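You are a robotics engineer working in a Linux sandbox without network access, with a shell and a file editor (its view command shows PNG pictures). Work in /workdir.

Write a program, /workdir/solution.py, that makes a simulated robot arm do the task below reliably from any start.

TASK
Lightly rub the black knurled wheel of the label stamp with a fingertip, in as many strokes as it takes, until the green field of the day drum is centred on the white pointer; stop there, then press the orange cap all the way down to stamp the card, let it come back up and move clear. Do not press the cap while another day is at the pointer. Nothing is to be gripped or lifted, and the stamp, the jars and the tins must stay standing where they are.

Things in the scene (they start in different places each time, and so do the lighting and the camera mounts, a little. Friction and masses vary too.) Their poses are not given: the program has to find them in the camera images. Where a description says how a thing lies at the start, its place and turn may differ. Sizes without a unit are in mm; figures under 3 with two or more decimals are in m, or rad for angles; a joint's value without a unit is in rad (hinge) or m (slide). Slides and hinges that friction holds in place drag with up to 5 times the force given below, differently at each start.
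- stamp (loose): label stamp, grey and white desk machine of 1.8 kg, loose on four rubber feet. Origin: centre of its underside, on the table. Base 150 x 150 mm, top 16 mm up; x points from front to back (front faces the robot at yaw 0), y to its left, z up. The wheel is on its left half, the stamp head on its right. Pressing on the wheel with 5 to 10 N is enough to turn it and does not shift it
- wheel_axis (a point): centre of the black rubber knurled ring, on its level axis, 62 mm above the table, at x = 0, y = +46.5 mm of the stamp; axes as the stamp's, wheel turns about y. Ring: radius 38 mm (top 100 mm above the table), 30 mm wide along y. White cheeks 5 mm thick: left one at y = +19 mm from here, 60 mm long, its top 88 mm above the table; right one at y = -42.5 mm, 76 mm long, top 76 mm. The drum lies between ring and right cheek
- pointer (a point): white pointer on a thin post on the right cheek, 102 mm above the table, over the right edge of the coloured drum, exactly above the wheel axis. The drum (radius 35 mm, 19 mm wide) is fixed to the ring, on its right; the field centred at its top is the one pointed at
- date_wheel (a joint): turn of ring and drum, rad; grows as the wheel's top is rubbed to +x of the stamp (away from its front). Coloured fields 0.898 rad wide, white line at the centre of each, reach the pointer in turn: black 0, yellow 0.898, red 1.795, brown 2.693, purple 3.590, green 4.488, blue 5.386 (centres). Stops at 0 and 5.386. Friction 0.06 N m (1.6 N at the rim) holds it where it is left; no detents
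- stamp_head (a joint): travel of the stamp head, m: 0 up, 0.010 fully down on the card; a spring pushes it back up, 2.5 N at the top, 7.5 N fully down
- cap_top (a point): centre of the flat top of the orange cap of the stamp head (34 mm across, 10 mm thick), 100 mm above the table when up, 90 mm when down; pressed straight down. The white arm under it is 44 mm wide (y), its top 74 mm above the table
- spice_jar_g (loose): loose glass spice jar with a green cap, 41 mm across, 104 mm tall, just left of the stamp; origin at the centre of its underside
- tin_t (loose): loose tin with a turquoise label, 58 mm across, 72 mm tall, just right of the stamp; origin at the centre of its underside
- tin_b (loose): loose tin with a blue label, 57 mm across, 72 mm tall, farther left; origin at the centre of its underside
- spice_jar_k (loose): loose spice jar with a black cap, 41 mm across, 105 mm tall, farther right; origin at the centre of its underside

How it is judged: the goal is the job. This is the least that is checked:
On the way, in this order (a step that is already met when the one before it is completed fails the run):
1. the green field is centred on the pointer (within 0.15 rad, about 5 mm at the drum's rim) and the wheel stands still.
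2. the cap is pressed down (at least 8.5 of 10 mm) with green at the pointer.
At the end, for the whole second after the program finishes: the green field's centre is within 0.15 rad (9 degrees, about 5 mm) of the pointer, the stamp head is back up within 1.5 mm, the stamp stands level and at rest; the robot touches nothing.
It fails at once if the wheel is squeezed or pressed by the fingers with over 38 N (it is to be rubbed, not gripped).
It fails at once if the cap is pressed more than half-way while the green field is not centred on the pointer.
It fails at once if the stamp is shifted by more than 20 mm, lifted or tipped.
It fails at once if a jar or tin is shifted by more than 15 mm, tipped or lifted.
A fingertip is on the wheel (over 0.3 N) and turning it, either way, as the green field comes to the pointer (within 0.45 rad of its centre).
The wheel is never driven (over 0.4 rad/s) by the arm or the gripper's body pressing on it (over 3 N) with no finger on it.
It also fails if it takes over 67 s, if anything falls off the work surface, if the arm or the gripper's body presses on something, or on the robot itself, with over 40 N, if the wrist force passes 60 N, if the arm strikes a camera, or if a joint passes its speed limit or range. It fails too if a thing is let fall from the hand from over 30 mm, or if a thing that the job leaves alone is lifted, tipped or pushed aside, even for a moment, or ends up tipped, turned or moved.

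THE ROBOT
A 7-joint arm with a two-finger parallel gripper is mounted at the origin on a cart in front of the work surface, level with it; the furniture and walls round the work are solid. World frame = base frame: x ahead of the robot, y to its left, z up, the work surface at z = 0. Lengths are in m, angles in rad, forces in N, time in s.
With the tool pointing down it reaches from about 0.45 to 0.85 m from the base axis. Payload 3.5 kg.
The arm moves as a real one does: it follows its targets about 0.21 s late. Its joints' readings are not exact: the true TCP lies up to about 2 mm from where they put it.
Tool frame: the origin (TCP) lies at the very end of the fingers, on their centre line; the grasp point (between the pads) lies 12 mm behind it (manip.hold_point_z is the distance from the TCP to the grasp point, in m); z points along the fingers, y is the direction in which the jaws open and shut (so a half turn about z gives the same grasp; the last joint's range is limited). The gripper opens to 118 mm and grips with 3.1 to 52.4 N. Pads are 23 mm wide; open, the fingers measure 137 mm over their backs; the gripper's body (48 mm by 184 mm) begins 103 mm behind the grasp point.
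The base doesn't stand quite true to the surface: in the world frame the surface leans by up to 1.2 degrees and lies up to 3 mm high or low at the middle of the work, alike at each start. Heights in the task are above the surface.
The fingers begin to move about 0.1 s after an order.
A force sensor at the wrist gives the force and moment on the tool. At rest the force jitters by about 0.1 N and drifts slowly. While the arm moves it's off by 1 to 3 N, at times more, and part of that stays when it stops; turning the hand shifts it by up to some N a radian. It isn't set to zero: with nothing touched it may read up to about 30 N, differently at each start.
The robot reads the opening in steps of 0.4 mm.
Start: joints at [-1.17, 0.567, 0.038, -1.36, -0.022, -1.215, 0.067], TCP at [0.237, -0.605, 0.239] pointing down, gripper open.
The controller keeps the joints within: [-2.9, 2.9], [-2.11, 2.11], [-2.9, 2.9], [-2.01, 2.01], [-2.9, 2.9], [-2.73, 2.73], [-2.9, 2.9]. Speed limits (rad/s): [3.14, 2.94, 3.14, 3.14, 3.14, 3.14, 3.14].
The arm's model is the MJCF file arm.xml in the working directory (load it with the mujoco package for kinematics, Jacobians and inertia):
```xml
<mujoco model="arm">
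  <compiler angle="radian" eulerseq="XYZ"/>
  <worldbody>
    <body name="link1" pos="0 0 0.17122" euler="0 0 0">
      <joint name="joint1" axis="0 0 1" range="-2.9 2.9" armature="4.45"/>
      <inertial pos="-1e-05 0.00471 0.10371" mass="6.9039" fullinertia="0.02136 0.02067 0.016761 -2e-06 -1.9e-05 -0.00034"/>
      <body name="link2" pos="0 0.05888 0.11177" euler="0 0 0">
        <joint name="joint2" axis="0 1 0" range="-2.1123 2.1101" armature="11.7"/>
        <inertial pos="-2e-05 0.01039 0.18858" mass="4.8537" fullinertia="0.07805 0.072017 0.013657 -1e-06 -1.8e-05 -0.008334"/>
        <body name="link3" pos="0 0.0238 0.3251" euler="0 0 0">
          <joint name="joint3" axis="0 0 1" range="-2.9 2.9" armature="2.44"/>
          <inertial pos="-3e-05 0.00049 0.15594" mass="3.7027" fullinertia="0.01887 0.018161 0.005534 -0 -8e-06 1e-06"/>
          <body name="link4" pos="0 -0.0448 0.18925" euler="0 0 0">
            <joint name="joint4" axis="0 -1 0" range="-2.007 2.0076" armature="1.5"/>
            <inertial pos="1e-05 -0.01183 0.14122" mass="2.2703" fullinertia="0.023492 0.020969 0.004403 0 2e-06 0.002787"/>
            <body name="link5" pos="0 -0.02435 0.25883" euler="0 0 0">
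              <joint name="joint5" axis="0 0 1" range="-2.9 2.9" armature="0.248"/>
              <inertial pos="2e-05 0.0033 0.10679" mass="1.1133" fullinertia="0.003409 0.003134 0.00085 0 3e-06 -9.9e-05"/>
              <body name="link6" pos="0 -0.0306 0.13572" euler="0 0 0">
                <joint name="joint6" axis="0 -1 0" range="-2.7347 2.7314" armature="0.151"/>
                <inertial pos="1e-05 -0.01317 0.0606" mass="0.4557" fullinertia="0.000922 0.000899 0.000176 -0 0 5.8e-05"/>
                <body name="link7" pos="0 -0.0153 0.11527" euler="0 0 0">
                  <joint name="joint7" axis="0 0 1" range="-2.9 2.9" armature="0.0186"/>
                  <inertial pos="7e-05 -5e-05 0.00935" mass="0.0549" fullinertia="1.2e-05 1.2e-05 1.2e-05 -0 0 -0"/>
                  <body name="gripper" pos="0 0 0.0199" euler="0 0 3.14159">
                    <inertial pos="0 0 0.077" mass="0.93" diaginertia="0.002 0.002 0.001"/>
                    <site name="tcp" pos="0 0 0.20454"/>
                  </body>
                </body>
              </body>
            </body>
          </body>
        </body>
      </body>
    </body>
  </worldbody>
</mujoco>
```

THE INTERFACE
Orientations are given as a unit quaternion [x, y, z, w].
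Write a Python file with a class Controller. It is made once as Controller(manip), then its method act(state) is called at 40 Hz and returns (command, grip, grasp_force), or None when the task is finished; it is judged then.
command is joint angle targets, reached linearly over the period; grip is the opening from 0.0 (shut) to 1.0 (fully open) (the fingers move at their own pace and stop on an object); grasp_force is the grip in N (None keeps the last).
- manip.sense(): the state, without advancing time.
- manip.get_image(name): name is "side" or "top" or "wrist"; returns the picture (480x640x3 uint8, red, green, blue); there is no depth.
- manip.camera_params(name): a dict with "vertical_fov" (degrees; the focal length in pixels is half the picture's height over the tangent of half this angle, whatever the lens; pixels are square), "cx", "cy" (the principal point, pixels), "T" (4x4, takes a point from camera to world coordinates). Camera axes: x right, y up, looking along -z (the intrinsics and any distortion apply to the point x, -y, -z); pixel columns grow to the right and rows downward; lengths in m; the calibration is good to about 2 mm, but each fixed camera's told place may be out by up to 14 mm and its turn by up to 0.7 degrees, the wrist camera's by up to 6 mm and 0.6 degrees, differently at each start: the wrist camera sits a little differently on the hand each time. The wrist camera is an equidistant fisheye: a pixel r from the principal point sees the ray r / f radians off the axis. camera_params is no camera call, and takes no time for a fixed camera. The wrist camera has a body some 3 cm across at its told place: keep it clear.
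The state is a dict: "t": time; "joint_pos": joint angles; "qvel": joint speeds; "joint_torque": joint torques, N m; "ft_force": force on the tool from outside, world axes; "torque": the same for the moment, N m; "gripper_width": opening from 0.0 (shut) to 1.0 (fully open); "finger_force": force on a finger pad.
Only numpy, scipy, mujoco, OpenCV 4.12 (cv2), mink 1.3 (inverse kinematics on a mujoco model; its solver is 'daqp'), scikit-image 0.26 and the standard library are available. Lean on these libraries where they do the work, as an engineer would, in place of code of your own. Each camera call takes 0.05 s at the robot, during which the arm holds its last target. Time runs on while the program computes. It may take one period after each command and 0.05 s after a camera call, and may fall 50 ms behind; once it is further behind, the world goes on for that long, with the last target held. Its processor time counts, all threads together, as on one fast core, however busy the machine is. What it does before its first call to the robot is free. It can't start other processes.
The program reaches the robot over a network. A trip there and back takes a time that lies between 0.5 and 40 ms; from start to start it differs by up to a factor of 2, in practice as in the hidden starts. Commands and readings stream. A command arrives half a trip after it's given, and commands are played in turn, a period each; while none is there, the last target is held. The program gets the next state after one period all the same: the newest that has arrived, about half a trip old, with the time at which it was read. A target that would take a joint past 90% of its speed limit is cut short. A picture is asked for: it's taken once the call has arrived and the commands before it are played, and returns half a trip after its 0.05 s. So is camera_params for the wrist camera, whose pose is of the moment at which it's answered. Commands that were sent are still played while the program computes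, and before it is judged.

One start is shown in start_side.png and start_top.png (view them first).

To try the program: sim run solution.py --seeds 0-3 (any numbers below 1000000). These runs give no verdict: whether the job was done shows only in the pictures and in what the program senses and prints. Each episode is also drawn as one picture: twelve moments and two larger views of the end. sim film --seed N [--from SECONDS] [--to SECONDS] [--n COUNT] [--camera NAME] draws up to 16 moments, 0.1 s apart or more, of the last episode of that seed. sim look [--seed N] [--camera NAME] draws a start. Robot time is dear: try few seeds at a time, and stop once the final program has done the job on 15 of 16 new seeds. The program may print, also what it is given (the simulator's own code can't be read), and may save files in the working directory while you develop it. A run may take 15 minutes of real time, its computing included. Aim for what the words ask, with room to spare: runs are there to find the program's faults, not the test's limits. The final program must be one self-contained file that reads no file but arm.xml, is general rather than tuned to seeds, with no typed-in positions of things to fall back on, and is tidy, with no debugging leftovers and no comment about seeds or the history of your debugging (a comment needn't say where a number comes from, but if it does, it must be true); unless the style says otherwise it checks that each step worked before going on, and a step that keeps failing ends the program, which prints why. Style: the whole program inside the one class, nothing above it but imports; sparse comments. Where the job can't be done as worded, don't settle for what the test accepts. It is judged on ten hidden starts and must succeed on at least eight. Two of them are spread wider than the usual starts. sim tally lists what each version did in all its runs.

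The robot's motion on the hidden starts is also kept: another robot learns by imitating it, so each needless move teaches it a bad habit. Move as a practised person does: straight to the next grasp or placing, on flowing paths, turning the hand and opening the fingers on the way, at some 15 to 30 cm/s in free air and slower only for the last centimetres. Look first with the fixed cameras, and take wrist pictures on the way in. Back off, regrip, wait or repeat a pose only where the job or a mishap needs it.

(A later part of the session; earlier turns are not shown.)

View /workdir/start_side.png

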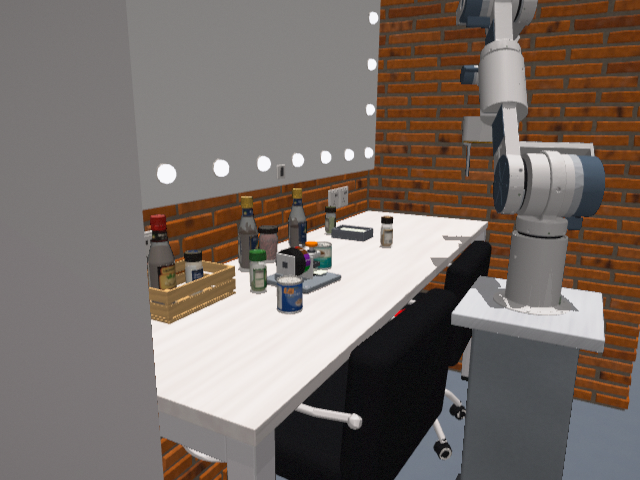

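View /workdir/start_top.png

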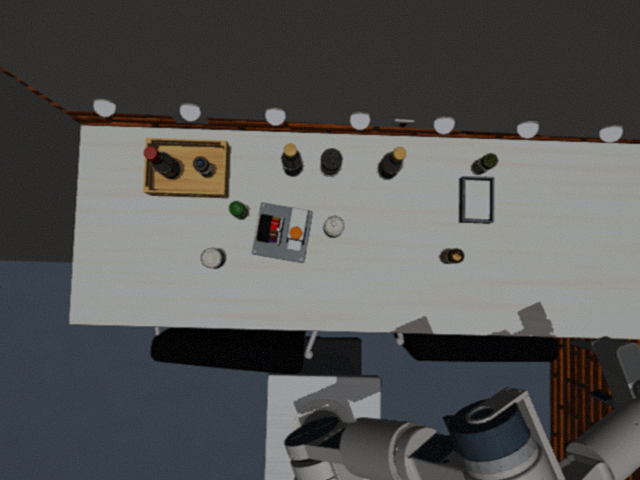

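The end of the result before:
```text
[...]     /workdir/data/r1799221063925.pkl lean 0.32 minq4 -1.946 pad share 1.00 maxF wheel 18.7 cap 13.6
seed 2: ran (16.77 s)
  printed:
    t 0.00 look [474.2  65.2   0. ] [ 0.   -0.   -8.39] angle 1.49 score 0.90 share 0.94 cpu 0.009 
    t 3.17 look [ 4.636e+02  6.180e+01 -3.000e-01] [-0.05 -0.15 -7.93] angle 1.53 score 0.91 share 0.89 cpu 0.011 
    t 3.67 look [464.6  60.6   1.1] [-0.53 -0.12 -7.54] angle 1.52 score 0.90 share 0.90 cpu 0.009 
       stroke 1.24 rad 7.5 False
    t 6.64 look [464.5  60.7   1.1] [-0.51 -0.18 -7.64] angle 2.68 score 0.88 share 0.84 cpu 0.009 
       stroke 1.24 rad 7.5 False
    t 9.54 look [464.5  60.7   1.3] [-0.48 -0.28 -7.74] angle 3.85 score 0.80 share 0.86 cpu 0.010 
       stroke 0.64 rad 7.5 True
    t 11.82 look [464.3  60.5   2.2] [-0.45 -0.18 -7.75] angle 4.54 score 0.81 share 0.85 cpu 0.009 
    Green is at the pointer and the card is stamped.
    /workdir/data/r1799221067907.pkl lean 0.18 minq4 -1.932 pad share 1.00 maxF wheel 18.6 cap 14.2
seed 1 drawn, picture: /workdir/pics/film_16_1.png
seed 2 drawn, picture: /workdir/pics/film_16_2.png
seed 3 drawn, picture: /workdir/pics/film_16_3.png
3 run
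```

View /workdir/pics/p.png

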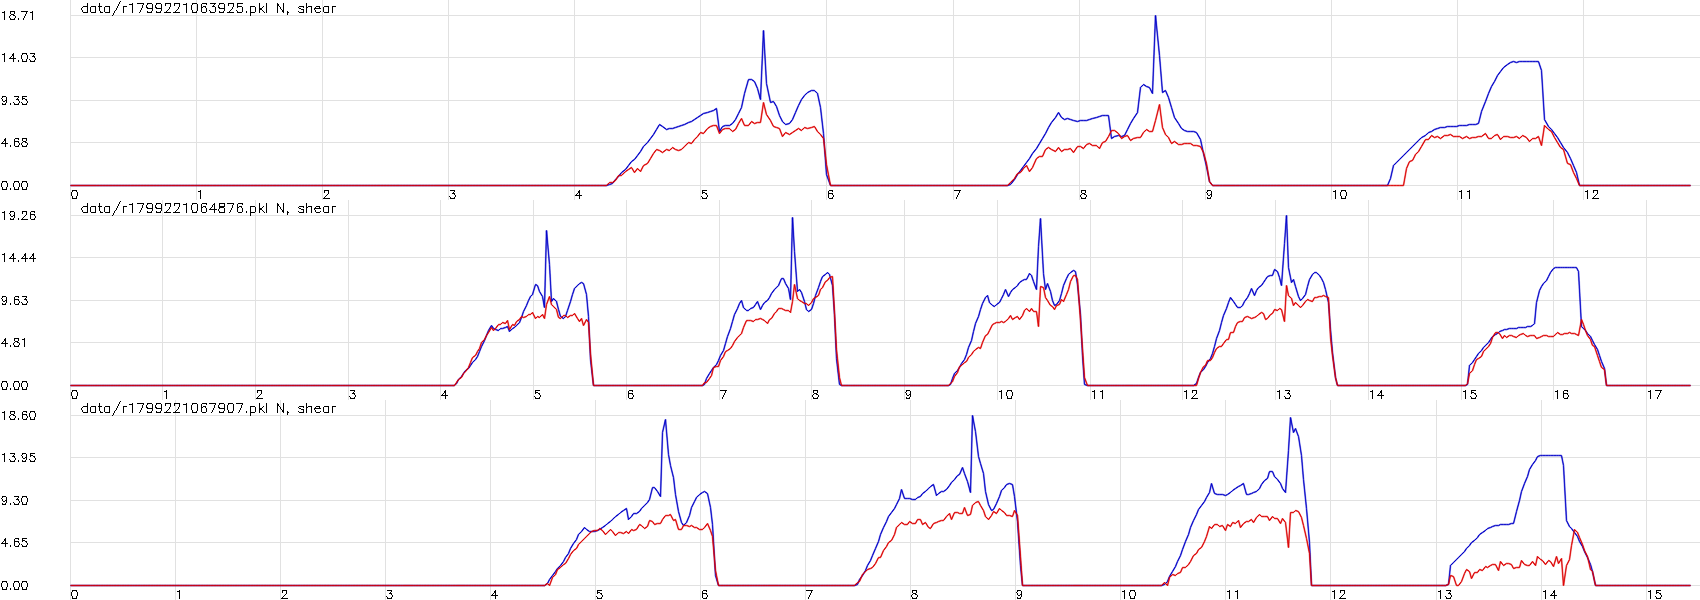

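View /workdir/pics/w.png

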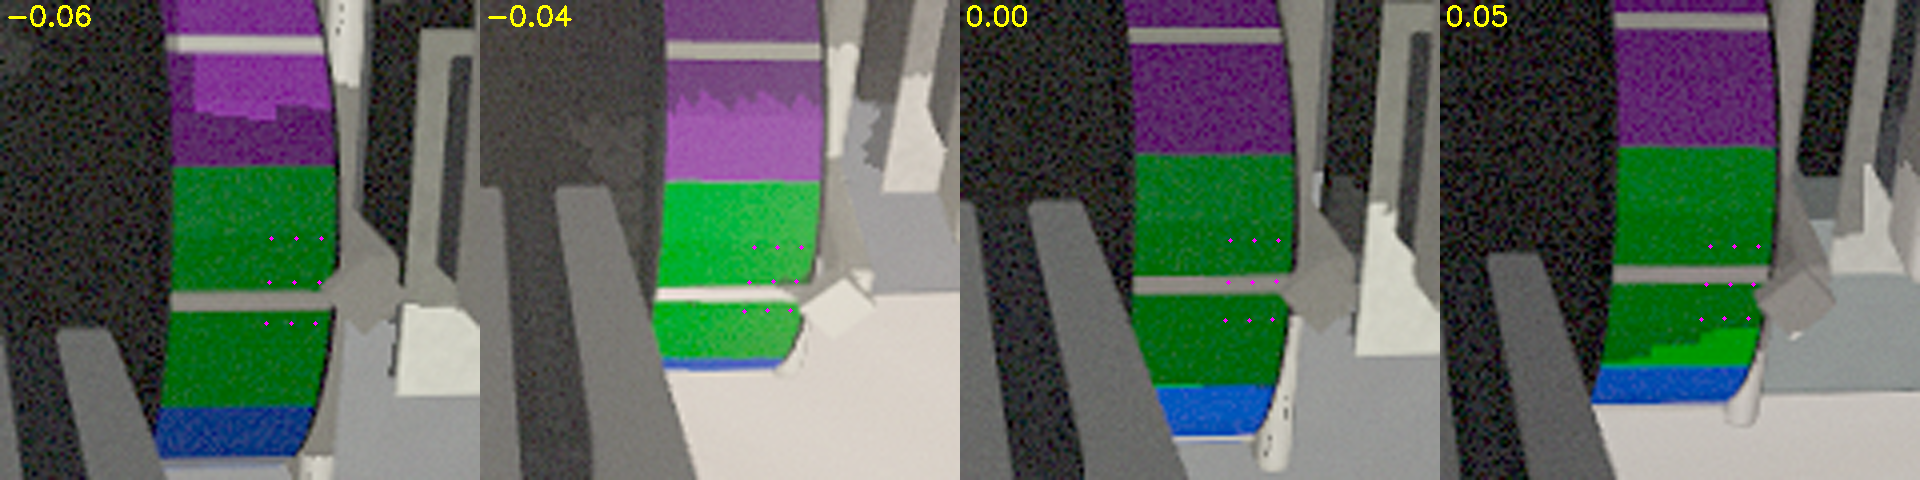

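```bash
cd /workdir; python dev/tr.py data/r1799221064876.pkl 13.2 18; python dev/tr.py data/r1799221063925.pkl 9.8 12.2
```

View /workdir/pics/film_16_1.png

```text
13.22 s    0.6  -0.0  37.7 ||   -5.7  -0.0  37.3 ||   -6.8  -0.6  37.6 || F  11.1 [0. 0. 0.]
13.27 s    0.6  -0.0  37.7 ||   -4.0  -0.0  37.8 ||   -4.8  -0.6  37.9 || F   9.6 [ 0.5  0.4 -1.8]
13.32 s    0.6  -0.0  37.8 ||   -2.5  -0.0  37.8 ||   -3.1  -0.7  38.1 || F  10.3 [ 0.8  1.1 -0.6]
13.37 s    0.6  -0.0  37.9 ||   -1.5  -0.0  37.8 ||   -1.7  -0.7  38.1 || F  12.0 [1.2 2.1 1. ]
13.42 -    0.6  -0.0  38.3 ||   -0.8  -0.0  37.7 ||   -0.7  -0.7  38.1 || F  12.8 [1.1 2.8 1.6]
13.47 -    0.6  -0.1  40.0 ||   -0.3  -0.0  37.8 ||   -0.1  -0.7  38.2 || F  12.4 [1.4 3.2 1.3]
13.52 -    0.6  -0.3  42.9 ||   -0.0  -0.0  37.8 ||    0.2  -0.7  38.2 || F  11.7 [1.3 3.3 0.5]
13.57 -    0.6  -0.9  47.0 ||    0.2  -0.0  38.1 ||    0.3  -0.7  38.3 || F   9.3 [ 1.4  3.3 -2. ]
13.62 -    0.6  -1.6  51.1 ||    0.3  -0.0  38.9 ||    0.8  -1.0  38.5 || F   3.7 [ 4.6 -3.6 -7.9]
13.67 -    0.6  -2.0  53.8 ||    0.4  -0.2  40.6 ||    1.8  -1.0  38.9 || F   0.0 [  8.8  -4.1 -11.4]
13.72 c    0.9  -2.2  53.3 ||    0.7  -0.6  41.9 ||    2.0  -1.2  38.5 || F   0.0 [  8.4  -4.3 -11.6]
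13.84 c    0.9  -3.6  54.7 ||    0.8  -1.5  48.4 ||    1.0  -1.4  44.1 || F   0.0 [  8.3  -4.3 -11.4]
13.89 c    0.9  -6.5  56.1 ||    0.9  -1.8  50.0 ||    1.3  -1.5  47.0 || F   0.0 [  8.2  -4.5 -11.1]
13.94 c    0.8 -10.8  57.4 ||    0.9  -2.0  51.2 ||    1.4  -1.6  49.3 || F   0.0 [  8.2  -4.1 -11.1]
13.99 c    0.8 -16.4  58.7 ||    0.9  -2.8  52.5 ||    1.4  -1.6  51.2 || F   0.0 [  8.2  -4.2 -11. ]
14.04 c    0.7 -23.3  59.7 ||    0.9  -4.3  53.8 ||    1.4  -1.8  52.7 || F   0.0 [  8.1  -3.1 -11.1]
14.09 c    0.6 -31.4  60.5 ||    0.9  -6.9  55.1 ||    1.3  -3.3  54.2 || F   0.0 [  8.   -3.3 -11.3]
14.14 c    0.5 -40.4  60.9 ||    0.8 -10.6  56.3 ||    1.3  -6.4  55.7 || F   0.0 [  7.7  -3.4 -11.1]
14.19 c    0.4 -49.4  60.8 ||    0.8 -15.4  57.5 ||    1.3 -11.0  57.0 || F   0.0 [  8.5  -3.7 -11.4]
14.24 c    0.3 -58.4  60.0 ||    0.7 -21.4  58.5 ||    1.3 -17.0  58.2 || F   0.0 [  8.1  -3.7 -11.8]
14.29 c    0.2 -67.3  58.5 ||    0.6 -28.4  59.3 ||    1.2 -24.2  59.2 || F   0.0 [  8.8  -3.4 -11.2]
14.34 c    0.1 -74.9  56.0 ||    0.5 -36.0  59.7 ||    1.2 -32.3  60.2 || F   0.0 [  8.6  -4.  -11.6]
14.39 c    0.1 -80.8  52.7 ||    0.5 -44.1  59.7 ||    1.3 -41.0  61.1 || F   0.0 [  8.3  -4.  -10.8]
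14.44 c    0.0 -84.5  48.8 ||    0.4 -52.4  59.1 ||    1.5 -49.9  62.1 || F   0.0 [  8.3  -3.9 -11.1]
14.49 c    0.0 -86.1  45.1 ||    0.3 -60.3  57.8 ||    1.7 -58.6  62.1 || F   0.0 [  8.9  -4.1 -10.7]
14.54 c    0.0 -86.5  42.4 ||    0.2 -67.3  55.8 ||    1.0 -66.4  60.6 || F   0.0 [  8.5  -4.5 -10.6]
14.59 c   -0.0 -86.5  41.4 ||    0.1 -73.1  53.2 ||   -0.4 -73.0  57.6 || F   0.0 [  8.6  -5.  -10.7]
14.64 c   -0.0 -86.5  40.1 ||    0.1 -77.4  50.3 ||   -1.3 -78.0  53.8 || F   0.0 [  7.9  -4.9 -11.2]
14.69 c    0.0 -86.5  38.9 ||    0.1 -80.3  47.6 ||   -1.0 -81.5  50.1 || F   0.0 [  8.2  -4.7 -11.6]
14.74 c    0.0 -86.5  37.6 ||    0.0 -82.3  45.5 ||   -0.4 -83.7  47.0 || F   0.0 [  8.1  -4.  -11.3]
14.79 c    0.0 -86.5  36.4 ||    0.0 -83.7  43.6 ||    0.3 -84.9  44.7 || F   0.0 [  8.3  -4.3 -11.4]
14.84 c   -0.0 -86.5  35.1 ||    0.0 -84.6  42.0 ||    1.1 -85.6  43.1 || F   0.0 [  8.1  -4.6 -11.4]
14.89 c   -0.0 -86.5  33.9 ||    0.0 -85.2  40.4 ||    1.9 -85.9  41.9 || F   0.0 [  8.3  -4.2 -11.1]
14.94 c    0.0 -86.5  32.6 ||    0.0 -85.6  39.0 ||    2.7 -86.1  40.9 || F   0.0 [  8.2  -4.1 -11.2]
14.99 c    0.0 -86.5  31.4 ||    0.0 -85.9  37.6 ||    3.2 -86.2  39.8 || F   0.0 [  8.7  -4.2 -11.1]
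15.04 c    0.0 -86.5  30.1 ||    0.0 -86.1  36.3 ||    2.7 -86.1  38.2 || F   0.0 [  8.1  -4.4 -11.1]
15.09 c    0.0 -86.5  28.9 ||    0.0 -86.2  35.0 ||    2.3 -86.0  36.6 || F   2.2 [ 9.5 -4.5 -8.9]
15.14 c   -0.0 -86.5  27.6 ||    0.0 -86.3  33.7 ||    2.3 -86.0  35.2 || F   2.9 [10.1 -4.1 -8. ]
15.19 c   -0.0 -86.5  26.6 ||    0.0 -86.4  32.4 ||    2.3 -86.0  33.9 || F   3.6 [10.9 -4.2 -7.4]
15.24 c   -0.0 -86.5  26.6 ||    0.0 -86.4  31.2 ||    2.3 -86.0  32.6 || F   4.2 [11.2 -2.6 -6.8]
15.29 c   -0.0 -86.5  26.6 ||    0.0 -86.4  29.9 ||    2.2 -86.0  31.3 || F   4.9 [12.  -2.5 -6.2]
15.34 c   -0.0 -86.5  26.6 ||    0.0 -86.5  28.8 ||    2.2 -86.0  30.0 || F   5.4 [13.  -1.9 -5.8]
15.39 c   -0.0 -86.5  26.6 ||    0.0 -86.5  28.1 ||    2.2 -86.0  29.0 || F   5.9 [13.6 -1.7 -5.4]
15.44 c   -0.0 -86.5  26.6 ||    0.0 -86.5  27.6 ||    2.2 -86.0  28.4 || F   6.2 [13.2 -2.1 -5.2]
15.49 c   -0.0 -86.5  26.3 ||    0.0 -86.5  27.3 ||    2.2 -86.0  28.0 || F   6.3 [13.2 -1.9 -5. ]
15.54 c    0.0 -86.5  26.1 ||    0.0 -86.5  27.1 ||    2.2 -86.0  27.8 || F   6.4 [13.3 -1.9 -4.9]
15.59 c   -0.0 -86.5  26.0 ||    0.0 -86.5  26.9 ||    2.2 -86.0  27.7 || F   6.4 [13.  -1.9 -4.8]
15.64 c    0.0 -86.5  25.8 ||    0.0 -86.5  26.7 ||    2.2 -86.0  27.6 || F   6.5 [13.2 -1.7 -4.6]
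15.69 c   -0.0 -86.5  25.6 ||    0.0 -86.5  26.5 ||    2.2 -86.0  27.5 || F   6.6 [13.1 -1.7 -4.6]
15.74 c    0.0 -86.5  25.4 ||    0.0 -86.5  26.3 ||    2.2 -86.0  27.3 || F   6.7 [13.2 -1.7 -4.6]
15.79 c   -0.0 -86.5  25.2 ||    0.0 -86.5  26.1 ||    2.2 -86.0  27.1 || F   6.9 [13.1 -1.7 -4.3]
15.84 c   -0.0 -86.5  25.2 ||    0.0 -86.5  25.9 ||    2.2 -86.0  27.1 || F  10.7 [12.7 -1.3 -0.5]
15.89 c   -0.0 -86.5  25.3 ||    0.0 -86.5  25.7 ||    2.2 -86.0  27.1 || F  11.4 [12.8 -1.3  0.3]
15.94 c   -0.0 -86.5  25.6 ||    0.0 -86.5  25.6 ||    2.2 -86.0  27.0 || F  12.3 [12.7 -1.1  1.1]
15.99 c    0.0 -86.5  27.1 ||    0.0 -86.5  25.5 ||    2.2 -86.0  27.0 || F  13.1 [12.7 -1.   2. ]
16.04 c    0.0 -86.5  29.5 ||    0.0 -86.5  25.4 ||    2.2 -86.0  27.0 || F  13.3 [12.6 -1.   2.3]
16.09 c   -0.0 -86.5  32.0 ||    0.0 -86.5  25.6 ||    2.2 -86.0  27.0 || F  13.3 [12.6 -0.9  2.2]
16.14 c    0.0 -86.5  34.5 ||    0.0 -86.5  26.3 ||    2.2 -86.0  27.0 || F  13.3 [12.6 -1.   2.3]
16.19 c    0.0 -86.5  37.0 ||    0.0 -86.5  27.6 ||    2.2 -86.0  27.0 || F  13.3 [12.7 -1.   2.2]
16.24 c   -0.0 -86.5  39.5 ||    0.0 -86.5  29.2 ||    2.2 -86.0  27.0 || F  13.3 [12.8 -0.9  2.1]
16.29 c    0.0 -86.5  42.0 ||    0.0 -86.5  31.2 ||    2.1 -86.0  27.2 || F   6.6 [15.1 -2.  -4.6]
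16.34 c   -0.0 -86.5  44.5 ||    0.0 -86.5  33.3 ||    1.5 -86.1  27.9 || F   6.2 [14.7 -4.5 -5.3]
16.39 c    0.0 -86.5  47.0 ||    0.0 -86.5  35.5 ||    0.2 -85.9  29.3 || F   5.4 [13.3 -5.  -5.7]
16.44 c    0.0 -86.5  49.5 ||    0.0 -86.5  37.9 ||   -1.2 -85.8  30.9 || F   4.6 [12.7 -4.5 -6.7]
16.49 c   -0.0 -86.5  52.0 ||    0.0 -86.5  40.3 ||   -2.3 -85.7  33.1 || F   3.4 [11.4 -4.4 -8.4]
16.54 c    0.0 -86.5  54.5 ||    0.0 -86.5  42.7 ||   -2.9 -85.7  36.0 || F   1.9 [10.1 -4.2 -9.4]
16.59 c   -0.0 -86.5  57.0 ||    0.0 -86.5  45.1 ||   -3.5 -85.7  39.2 || F   0.0 [  8.2  -4.  -11.2]
16.64 c   -0.1 -86.5  60.5 ||    0.0 -86.5  47.6 ||   -3.4 -85.9  42.5 || F   0.0 [  7.9  -4.1 -11. ]
16.69 c   -0.3 -86.5  65.1 ||    0.0 -86.5  50.1 ||   -2.6 -86.1  46.0 || F   0.0 [  8.2  -4.5 -11.1]
16.74 c   -0.9 -86.6  71.0 ||   -0.0 -86.5  52.6 ||   -1.9 -86.4  49.4 || F   0.0 [  8.6  -4.4 -11.4]
16.79 c   -2.0 -86.6  78.2 ||   -0.0 -86.5  55.6 ||   -1.5 -86.8  52.8 || F   0.0 [  8.6  -3.9 -11.5]
16.84 c   -3.6 -86.6  86.4 ||   -0.2 -86.5  59.2 ||   -1.4 -87.1  56.5 || F   0.0 [  9.   -3.7 -11.8]
16.89 c   -5.4 -86.5  94.8 ||   -0.5 -86.5  63.6 ||   -1.5 -87.3  60.8 || F   0.0 [  8.3  -3.7 -12. ]
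16.94 c   -7.0 -86.5 101.8 ||   -1.1 -86.5  69.1 ||   -1.8 -87.5  66.0 || F   0.0 [  8.4  -3.3 -11.5]
16.99 c   -8.2 -86.5 107.6 ||   -2.1 -86.6  75.5 ||   -2.5 -87.7  72.2 || F   0.0 [  8.7  -4.6 -11.4]
17.04 c   -9.1 -86.5 112.0 ||   -3.3 -86.5  82.4 ||   -3.3 -87.4  79.3 || F   0.0 [  8.6  -3.8 -11. ]
17.09 c   -9.7 -86.5 115.2 ||   -4.6 -86.5  89.3 ||   -4.3 -87.2  86.9 || F   0.0 [  8.6  -3.5 -10.7]
17.14 c  -10.0 -86.5 116.9 ||   -5.9 -86.5  95.6 ||   -5.4 -87.2  94.2 || F   0.0 [  8.6  -3.8 -11.7]
17.19 c  -10.0 -86.5 117.0 ||   -7.0 -86.5 101.3 ||   -6.4 -87.1 100.9 || F   0.0 [  8.8  -3.8 -10.8]
17.24 c  -10.0 -86.5 117.0 ||   -7.9 -86.5 106.0 ||   -7.3 -87.0 106.4 || F   0.0 [  8.3  -4.5 -11.3]
17.29 c  -10.0 -86.5 117.0 ||   -8.6 -86.5 109.6 ||   -8.1 -86.9 110.5 || F   0.0 [  8.6  -4.3 -11. ]
17.34 c  -10.0 -86.5 117.0 ||   -9.0 -86.5 112.0 ||   -8.6 -86.8 113.3 || F   0.0 [  8.3  -4.2 -10.9]
17.39 c  -10.0 -86.5 117.0 ||   -9.4 -86.5 113.6 ||   -9.1 -86.7 114.9 || F   0.0 [  8.3  -4.2 -11. ]
17.44 c  -10.0 -86.5 117.0 ||   -9.6 -86.5 114.7 ||   -9.5 -86.7 115.6 || F   0.0 [  8.2  -4.1 -11.1]
9.82 c   -9.9 -84.0  53.0 ||   -3.3 -51.4  63.0 ||   -0.9 -47.3  66.2 || F   0.0 [0. 0. 0.]
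9.87 c  -10.3 -85.9  49.2 ||   -4.9 -59.3  61.8 ||   -3.0 -55.8  65.4 || F   0.0 [-0.1 -0.  -0.4]
9.92 c  -10.4 -86.5  46.3 ||   -6.4 -66.4  59.8 ||   -5.5 -63.6  63.6 || F   0.0 [-0.5  0.2 -0.9]
9.97 c  -10.4 -86.5  44.8 ||   -7.6 -72.3  57.3 ||   -8.4 -70.1  61.1 || F   0.0 [-1.2  0.3 -1.3]
10.02 c  -10.4 -86.5  43.6 ||   -8.5 -76.8  54.3 ||   -9.9 -75.6  57.6 || F   0.0 [-0.4  0.1 -1.2]
10.07 c  -10.4 -86.5  42.3 ||   -9.1 -80.0  51.6 ||  -10.7 -79.7  53.9 || F   0.0 [-0.2 -0.3 -1.3]
10.12 c  -10.4 -86.5  41.1 ||   -9.6 -82.1  49.3 ||  -11.1 -82.3  50.6 || F   0.0 [-0.6 -0.2 -1.2]
10.17 c  -10.4 -86.5  39.8 ||   -9.8 -83.5  47.3 ||  -11.0 -84.0  48.1 || F   0.0 [-0.5  0.3 -0.9]
10.22 c  -10.4 -86.5  38.6 ||  -10.0 -84.5  45.6 ||  -10.5 -85.1  46.3 || F   0.0 [-0.5 -0.1 -1.1]
10.27 c  -10.4 -86.5  37.3 ||  -10.2 -85.1  44.0 ||   -9.9 -85.9  44.8 || F   0.0 [-0.4  0.1 -0.9]
10.32 c  -10.4 -86.5  36.1 ||  -10.3 -85.6  42.5 ||   -9.3 -86.4  43.6 || F   0.0 [-0.4  0.1 -1. ]
10.37 c  -10.4 -86.5  34.8 ||  -10.3 -85.9  41.1 ||   -8.6 -86.9  42.5 || F   0.0 [-0.5  0.3 -1. ]
10.42 c  -10.4 -86.5  33.6 ||  -10.4 -86.1  39.8 ||   -8.0 -87.2  41.4 || F   0.0 [-0.5  0.5 -1.1]
10.47 c  -10.4 -86.5  32.3 ||  -10.4 -86.2  38.5 ||   -7.4 -87.6  40.3 || F   0.7 [-0.4  0.5 -0.4]
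10.52 c  -10.4 -86.5  31.1 ||  -10.4 -86.3  37.2 ||   -7.5 -87.6  39.0 || F   2.5 [0.3 0.4 1.4]
10.57 c  -10.4 -86.5  29.8 ||  -10.4 -86.4  35.9 ||   -7.6 -87.6  37.5 || F   3.2 [1.4 0.5 1.9]
10.62 c  -10.4 -86.5  29.7 ||  -10.4 -86.4  34.6 ||   -7.7 -87.5  36.1 || F   3.9 [ 2.8 -0.1  2.7]
10.67 c  -10.4 -86.5  29.7 ||  -10.4 -86.4  33.4 ||   -7.7 -87.5  34.7 || F   4.6 [ 3.3 -0.1  3.6]
10.72 c  -10.4 -86.5  29.7 ||  -10.4 -86.5  32.2 ||   -7.8 -87.5  33.4 || F   5.2 [ 4.1 -0.5  4.2]
10.77 c  -10.4 -86.5  29.7 ||  -10.4 -86.5  31.4 ||   -7.9 -87.5  32.2 || F   5.7 [ 5.  -0.6  4.5]
10.82 c  -10.4 -86.5  29.7 ||  -10.4 -86.5  30.8 ||   -7.9 -87.5  31.4 || F   6.1 [ 5.3 -0.4  4.9]
10.87 c  -10.4 -86.5  29.5 ||  -10.4 -86.5  30.5 ||   -7.9 -87.5  30.9 || F   6.3 [ 5.2 -0.4  5.1]
10.92 c  -10.4 -86.5  29.3 ||  -10.4 -86.5  30.2 ||   -7.9 -87.5  30.7 || F   6.4 [ 5.3 -0.5  5.3]
10.97 c  -10.4 -86.5  29.1 ||  -10.4 -86.5  30.0 ||   -7.9 -87.5  30.5 || F   6.4 [ 5.2 -0.4  5.5]
11.02 c  -10.4 -86.5  28.9 ||  -10.4 -86.5  29.8 ||   -7.9 -87.5  30.4 || F   6.5 [ 5.2 -0.4  5.5]
11.07 c  -10.4 -86.5  28.7 ||  -10.4 -86.5  29.6 ||   -7.9 -87.5  30.3 || F   6.6 [ 5.1 -0.3  5.6]
11.12 c  -10.4 -86.5  28.5 ||  -10.4 -86.5  29.4 ||   -7.9 -87.5  30.1 || F   6.6 [ 5.2 -0.4  5.6]
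11.17 c  -10.4 -86.5  28.3 ||  -10.4 -86.5  29.2 ||   -7.9 -87.5  30.0 || F   6.7 [ 5.2 -0.5  5.7]
11.22 c  -10.4 -86.5  28.3 ||  -10.4 -86.5  29.1 ||   -7.9 -87.5  29.8 || F   9.2 [ 5.6 -0.   8.3]
11.27 c  -10.4 -86.5  28.3 ||  -10.4 -86.5  28.9 ||   -7.9 -87.5  29.8 || F  10.8 [5.6 0.2 9.6]
11.32 c  -10.4 -86.5  28.4 ||  -10.4 -86.5  28.7 ||   -7.9 -87.5  29.7 || F  12.0 [ 5.7  0.5 11. ]
11.37 c  -10.4 -86.5  29.3 ||  -10.4 -86.5  28.6 ||   -7.9 -87.5  29.7 || F  12.9 [ 5.7  0.7 11.9]
11.42 c  -10.4 -86.5  31.4 ||  -10.4 -86.5  28.5 ||   -7.9 -87.5  29.7 || F  13.4 [ 5.7  0.8 12.4]
11.47 c  -10.4 -86.5  33.9 ||  -10.4 -86.5  28.5 ||   -7.9 -87.5  29.7 || F  13.5 [ 5.8  0.8 12.5]
11.52 c  -10.4 -86.5  36.4 ||  -10.4 -86.5  28.9 ||   -7.9 -87.5  29.7 || F  13.5 [ 5.7  0.8 12.6]
11.57 c  -10.4 -86.5  38.9 ||  -10.4 -86.5  30.0 ||   -7.9 -87.5  29.7 || F  13.5 [ 5.7  0.8 12.3]
11.62 c  -10.4 -86.5  41.4 ||  -10.4 -86.5  31.5 ||   -7.9 -87.5  29.7 || F  13.5 [ 5.7  0.9 12.4]
11.67 c  -10.4 -86.5  43.9 ||  -10.4 -86.5  33.3 ||   -7.9 -87.5  29.7 || F  12.6 [ 6.   0.5 11. ]
11.72 c  -10.4 -86.5  46.4 ||  -10.4 -86.5  35.4 ||   -8.1 -87.5  30.3 || F   6.4 [ 6.3 -0.8  4.9]
11.77 c  -10.4 -86.5  48.9 ||  -10.4 -86.5  37.6 ||   -9.2 -87.2  31.7 || F   5.6 [ 5.  -1.3  4.4]
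11.82 c  -10.4 -86.5  51.4 ||  -10.4 -86.5  39.9 ||  -10.5 -86.8  33.6 || F   4.7 [ 4.  -0.9  3.5]
11.87 c  -10.4 -86.5  53.9 ||  -10.4 -86.5  42.2 ||  -11.9 -86.3  35.8 || F   3.6 [ 2.6 -0.4  2.2]
11.92 c  -10.4 -86.5  56.4 ||  -10.4 -86.5  44.6 ||  -13.0 -86.1  38.6 || F   2.1 [1.5 0.5 0.9]
11.97 c  -10.4 -86.5  58.9 ||  -10.4 -86.5  47.1 ||  -13.5 -86.2  41.9 || F   0.0 [-0.6 -0.4 -1.2]
12.02 c  -10.5 -86.5  62.4 ||  -10.4 -86.5  49.5 ||  -13.3 -85.9  45.1 || F   0.0 [-0.2 -0.1 -1.4]
12.07 c  -10.8 -86.5  67.0 ||  -10.4 -86.5  52.0 ||  -12.7 -86.0  48.3 || F   0.0 [-0.2  0.5 -1.4]
12.12 c  -11.4 -86.5  72.9 ||  -10.4 -86.5  54.5 ||  -12.1 -86.2  51.5 || F   0.0 [-0.1  0.6 -1.5]
12.17 c  -12.5 -86.5  80.1 ||  -10.5 -86.5  57.5 ||  -11.7 -86.3  54.7 || F   0.0 [-0.3  0.7 -1.6]
```

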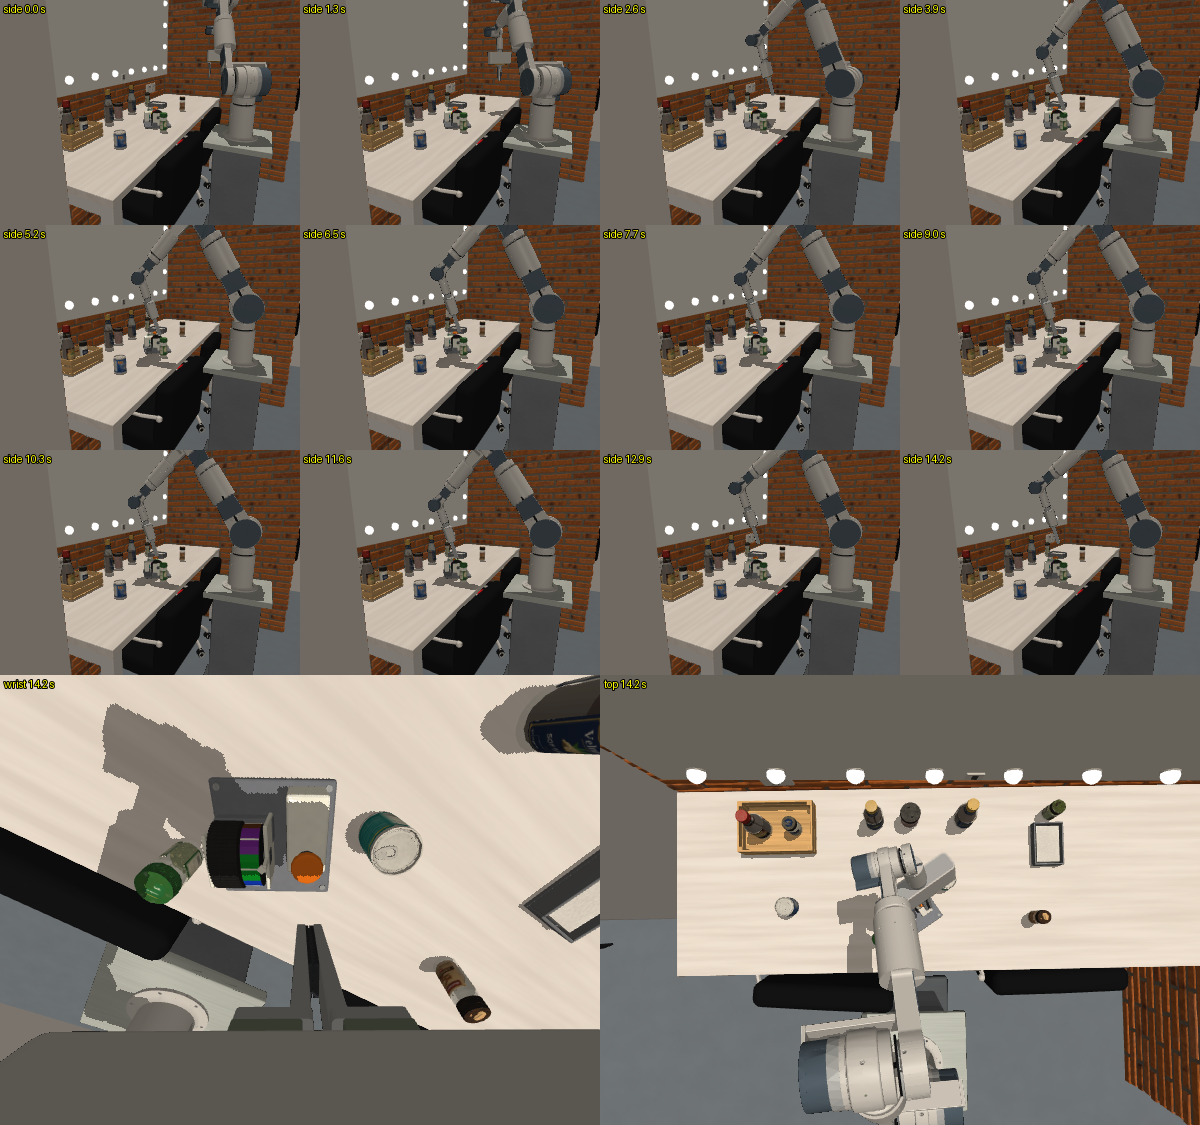

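```bash
cd /workdir; python - <<'E'
import sys;sys.path.insert(0,'dev');from ed import Ed
e=Ed()
e.between("    def run(self):","    def choose_attitude",'''    def run(self):
        try:
            self.calibrate_wrist_camera()
            angle = yield from self.approach()
            for _ in range(3):
                yield from self.set_day(angle)
                trouble = yield from self.press_cap()
                if trouble is None:
                    break
                yield from self.move_clear()
                angle = yield from self.look()
            else:
                raise self.Failed(trouble)
            print("Green is at the pointer and the card is stamped.")
        except self.Failed as why:
            print("Stopped:", why)
        yield from self.move_clear()

    def approach(self):
        way = np.sign(self.GREEN - self.look_from_top())
        attitude = self.choose_attitude()
        start, goal = self.target, self.hover(way) + [0, 0, 0.025]
        # The path bows away from the base, where the elbow runs out of range.
        middle = (start + goal) / 2
        bow = max(0.0, 0.52 / np.hypot(*middle[:2]) - 1) * middle * [2, 2, 0] + [0, 0, 0.03]
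        yield from self.follow([start, middle + bow, goal], self.CRUISE, 0.04, attitude, short=0.035)
        angle = self.glance()
        if angle is None:
            yield from self.glide(goal)
            angle = yield from self.look()
        attitude = self.choose_attitude()
        yield from self.glide(self.hover(np.sign(self.GREEN - angle)), arrive=[0, 0, -1],
                              end_speed=0.02, attitude=attitude)
        return (yield from self.look())

''')
e.between("    def set_day","    def stroke(",'''    def set_day(self, angle):
        force, mishaps = self.RUB_FORCE, 0
        while abs(self.GREEN - angle) > self.TOLERANCE:
            if mishaps >= 4 or self.state["t"] > 55:
                raise self.Failed(f"the strokes keep failing; the wheel is at {angle:.2f} rad")
            way, left = np.sign(self.GREEN - angle), abs(self.GREEN - angle)
            reach = np.ptp(self.stroke_range(way)) / self.RING - 0.05
            last = left <= reach
            turn = left if last else min(reach, left - 0.4)
            if np.linalg.norm(self.target - self.hover(way)) > 0.008:
                yield from self.swing_back(way)
            completed = yield from self.stroke(way, turn * self.RING, force, last)
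            if last or not completed:
                lifted = self.target + self.headroom(0.016) * self.stamp[:3, 2]
                yield from self.glide(lifted, leave=[0, 0, 1], end_speed=0.03)
            else:
                yield from self.swing_back(way)
            before, angle = angle, (yield from self.look())
            slipped = completed and way * (angle - before) < 0.6 * turn - 0.02
            mishaps += slipped or not completed
            if slipped:
                force = min(force + 2.5, 2 * self.RUB_FORCE)

''')
e.rep('''rolls `length` of the rim past the pointer."""''','''rolls `length` of the rim on; False if broken off."""''')
e.rep('''            load = self.load(zero)
            lagged, tip''','''            load, total = self.forces(zero)
            if total > self.MAX_FORCE:
                break
            lagged, tip''')
e.rep("rest > 16):\n                    return\n","rest > 16):\n                    return True\n")
e.rep('''np.sqrt(max(np.sum((self.state["ft_force"] - zero) ** 2) - load ** 2, 0.0))''',"np.sqrt(total ** 2 - load ** 2)")
e.rep('''                raise self.Failed("the finger does not find the wheel")''',"                break")
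e.rep('''        raise self.Failed("the stroke does not come to an end")''',"        return False")
e.rep("max(self.CAP[2] + 0.022 + self.FLAT * np.sin(self.lean) - self.local(start)[2], 0.0)","self.headroom(0.022)")
e.between("    def press_cap","    # ---- geometry",'''    def press_cap(self):
        """Presses the cap to its stop and rides it back up; gives what went wrong, if anything."""
        # A leaning fingertip presses with its lower edge.
        edge = self.FLAT * np.array([min(self.lean / 0.1, 1.0) * np.cos(self.lean), 0, -np.sin(self.lean)])
        start, top, up = self.target, self.world(self.CAP - edge), self.stamp[:3, 2]
        height = 0.004
        yield from self.follow([start, start + 0.008 * up, top + 0.032 * up, top + height * up], 0.18, 0.025)

        zero, touch, firm = self.state["ft_force"], None, 0
        for _ in range(int(4 / self.DT)):
            (load, total), tip = self.forces(zero), (self.tip - top) @ up
            if touch is None and load > 1.5:
                touch = tip
            firm = firm + 1 if load > 0.75 * self.PRESS_FORCE else 0
            if firm >= 3 or total > self.MAX_FORCE or tip < -self.CAP_TRAVEL - 0.006:
                break
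            bottom = (touch or 0.0) - self.CAP_TRAVEL - 0.001
            if height > bottom:
                height = max(height - 0.025 * self.DT, bottom)
            else:
                height = min(height, (self.lagged - top) @ up + (load - self.PRESS_FORCE) * self.FLAT_GIVE)
            yield top + height * up
        if not firm or touch - tip < 0.85 * self.CAP_TRAVEL:
            return "the cap does not go down to its stop"

        highest = tip
        while tip < touch + 0.001 and height < 0.04:
            height += min(self.velocity @ up + self.ACCEL * self.DT, 0.05) * self.DT
            yield top + height * up
            tip = (self.tip - top) @ up
            if self.forces(zero)[0] > 0.5:
                highest = tip
        return "the cap does not come back up" if highest < touch - 0.003 else None

    def move_clear(self):
        if self.stamp is not None and self.headroom(0.06) > 0:
            yield from self.glide(self.target + [0, 0, self.headroom(0.07)], speed=0.18, leave=[0, 0, 1])
        for _ in range(10):
            yield self.target

    def forces(self, zero):
        """The normal force on the two fingertips, and the whole force on the hand since `zero`."""
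        load = 2 * self.state["finger_force"]
        return load, max(load, np.linalg.norm(self.state["ft_force"] - zero))

''')
e.rep("    def stroke_range(",'''    def headroom(self, clearance):
        """How far to rise for the fingertips to be `clearance` above the ring and the cap."""
        return max(self.CAP[2] + clearance + self.FLAT * np.sin(self.lean) - self.local(self.target)[2], 0.0)

    def stroke_range(''')
e.rep("                self.guess = None\n","")
e.rep("self.stamp, self.lean, self.drag = None, 0.0, 0.0","self.stamp, self.tracking = None, False\n        self.lean, self.drag = 0.0, 0.0")
e.s=e.s[:e.s.index("    def look(self):")]+'''    def glance(self):
        """Updates the stamp's pose from one wrist picture; gives the wheel's angle, or None."""
        image, after = self.manip.get_image("wrist"), self.manip.sense()
        # The picture is 0.05 s older than the state that follows it.
        back = 0.05 / max(after["t"] - self.state["t"], 0.05)
        joints = after["joint_pos"] + back * (self.state["joint_pos"] - after["joint_pos"])
        pose = self.hand_pose(joints) @ self.mount
        guess = self.stamp if self.tracking else self.find_stamp(image, pose, self.wrist_lens)
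        angle = self.measure(image, pose, self.wrist_lens, guess, [0.01, 0.01, 0.01, 0.005, 0.005, 0.05],
                             (10, 5, 3), self.unblocked)
        self.tracking = angle is not None
        return angle

    def look(self):
        """The wheel's angle, once the finger is off it."""
        for _ in range(20):
            if self.state["finger_force"] < 0.1:
                break
            yield self.target
        for _ in range(5):
            angle = self.glance()
            if angle is not None:
                return angle
            for _ in range(4):
                yield self.target
        raise self.Failed("the wrist camera cannot make out the stamp's wheel")
'''
e.rep("(7, 150, 70), (20, 255, 255)","(7, 140, 70), (22, 255, 255)")
e.save()
w=Ed('dev/wrap.py');w.rep("yield from super().stroke(*a); s.phase=''","r=yield from super().stroke(*a); s.phase=''");w.rep("a[2],a[3])\n","a[2],a[3],r,'way',a[0],'drag %.1f'%s.drag); return r\n");w.rep("yield from super().press_cap()","r=yield from super().press_cap(); print('   cap',r); return r");w.save()
E
cat > dev/stress.py <<'E'
    def set_day(s,a):
        G=type(s).GREEN
        for off in OFFS:
            s.GREEN=G+off; print('  TARGET %.2f'%s.GREEN)
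            yield from super().set_day(a); a=s.pics[-1]['rw'][0]
    def choose_attitude(s):
        r=super().choose_attitude(); s.lean=r[0]=max(LEAN,r[0]); return r
E
(cat solution.py dev/wrap.py dev/stress.py; echo "OFFS=(.7,.1,.22,0);LEAN=.56") > dev/s1.py; sim run dev/s1.py --seeds 1
(cat solution.py dev/wrap.py dev/stress.py; echo "OFFS=(.8,-.1,.1,0);LEAN=0") > dev/s2.py; sim run dev/s2.py --seeds 4;  python dev/pl.py $(ls data/r*|tail -2)
```

View /workdir/pics/p.png

```text
seed 1: ran (23.98 s)
  peaks (forces smoothed over 0.04 s; joint_speed as a share of its limit): {'wrist_N': 21.24, 'joint_speed': 0.23}
  printed:
    t 0.00 look [459.2  25.3  -0. ] [ 0.    0.   33.24] angle 2.24 score 0.79 share 0.95 cpu 0.007 
    t 2.88 look [470.9   6.3   2.3] [-1.1   0.13 34.23] angle 2.25 score 0.82 share 0.75 cpu 0.013 
    t 3.29 look [470.4   7.3   2.2] [-2.800e-01  3.000e-02  3.366e+01] angle 2.26 score 0.86 share 0.73 cpu 0.010 
      TARGET 5.19
       stroke 1.62 rad 7.5 False True way 1.0 drag 5.4
    t 6.50 look [470.7   7.8   1.9] [-1.700e-01 -2.000e-02  3.357e+01] angle 3.79 score 0.77 share 0.83 cpu 0.010 
       stroke 1.40 rad 7.5 True True way 1.0 drag 5.4
    t 9.48 look [470.    7.2   2. ] [-0.21 -0.06 33.52] angle 5.15 score 0.83 share 0.85 cpu 0.011 
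      TARGET 4.59
       stroke 0.56 rad 7.5 True True way -1.0 drag 4.2
    t 11.89 look [469.8   7.3   2.2] [-0.2   0.35 33.47] angle 4.92 score 0.83 share 0.80 cpu 0.010 
       stroke 0.33 rad 10.0 True True way -1.0 drag 3.0
    t 14.35 look [469.4   7.1   2.3] [-0.14  0.38 33.45] angle 4.58 score 0.79 share 0.77 cpu 0.013 
      TARGET 4.71
       stroke 0.13 rad 7.5 True True way 1.0 drag 3.9
    t 16.73 look [469.6   7.4   2.4] [-0.16  0.44 33.39] angle 4.71 score 0.79 share 0.83 cpu 0.010 
      TARGET 4.49
       stroke 0.22 rad 7.5 True True way -1.0 drag 3.7
    t 19.02 look [469.6   7.2   2.1] [-0.16  0.39 33.49] angle 4.53 score 0.77 share 0.76 cpu 0.011 
       cap None
    Green is at the pointer and the card is stamped.
    /workdir/data/r1799221169464.pkl lean 0.56 minq4 -1.786 pad share 1.00 maxF wheel 21.7 cap 13.0
seed 1 drawn, picture: /workdir/pics/film_17_1.png
1 run
seed 4: ran (25.52 s)
  peaks (forces smoothed over 0.04 s; joint_speed as a share of its limit): {'wrist_N': 19.92, 'joint_speed': 0.18}
  printed:
    t 0.00 look [536.6   6.7  -0. ] [0.   0.   1.15] angle 2.20 score 0.84 share 0.98 cpu 0.008 
    t 2.96 look [ 5.487e+02 -2.000e-01  7.000e-01] [-0.76  0.47  2.04] angle 2.17 score 0.90 share 0.93 cpu 0.012 
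    t 3.47 look [ 5.49e+02 -1.00e-01  1.70e+00] [-0.75  0.34  2.22] angle 2.18 score 0.92 share 0.89 cpu 0.009 
      TARGET 5.29
       stroke 1.06 rad 7.5 False True way 1.0 drag 6.4
    t 6.33 look [5.497e+02 3.000e-01 9.000e-01] [-0.53  0.28  2.16] angle 3.19 score 0.88 share 0.91 cpu 0.010 
       stroke 1.06 rad 7.5 False True way 1.0 drag 9.0
    t 8.98 look [5.498e+02 4.000e-01 9.000e-01] [-0.49  0.26  2.11] angle 4.22 score 0.84 share 0.90 cpu 0.010 
       stroke 0.67 rad 7.5 False True way 1.0 drag 8.0
    t 11.22 look [5.5e+02 5.0e-01 6.0e-01] [-0.41  0.26  2.11] angle 4.87 score 0.88 share 0.90 cpu 0.011 
       stroke 0.42 rad 7.5 True True way 1.0 drag 7.3
    t 13.22 look [5.497e+02 5.000e-01 1.300e+00] [-0.42  0.35  1.9 ] angle 5.32 score 0.89 share 0.90 cpu 0.009 
      TARGET 4.39
       stroke 0.93 rad 7.5 True True way -1.0 drag 6.0
    t 16.26 look [5.488e+02 2.000e-01 1.400e+00] [-0.57  0.63  1.71] angle 4.44 score 0.86 share 0.78 cpu 0.011 
      TARGET 4.59
       stroke 0.15 rad 7.5 True True way 1.0 drag 5.2
    t 18.47 look [5.496e+02 5.000e-01 1.400e+00] [-0.48  0.26  2.11] angle 4.63 score 0.83 share 0.90 cpu 0.009 
      TARGET 4.49
       stroke 0.14 rad 7.5 True True way -1.0 drag 4.6
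    t 20.98 look [5.494e+02 3.000e-01 1.500e+00] [-0.43  0.24  2.07] angle 4.51 score 0.85 share 0.91 cpu 0.010 
       cap None
    Green is at the pointer and the card is stamped.
    /workdir/data/r1799221193758.pkl lean 0.00 minq4 -1.929 pad share 1.00 maxF wheel 21.0 cap 15.7
seed 4 drawn, picture: /workdir/pics/film_18_4.png
1 run
```

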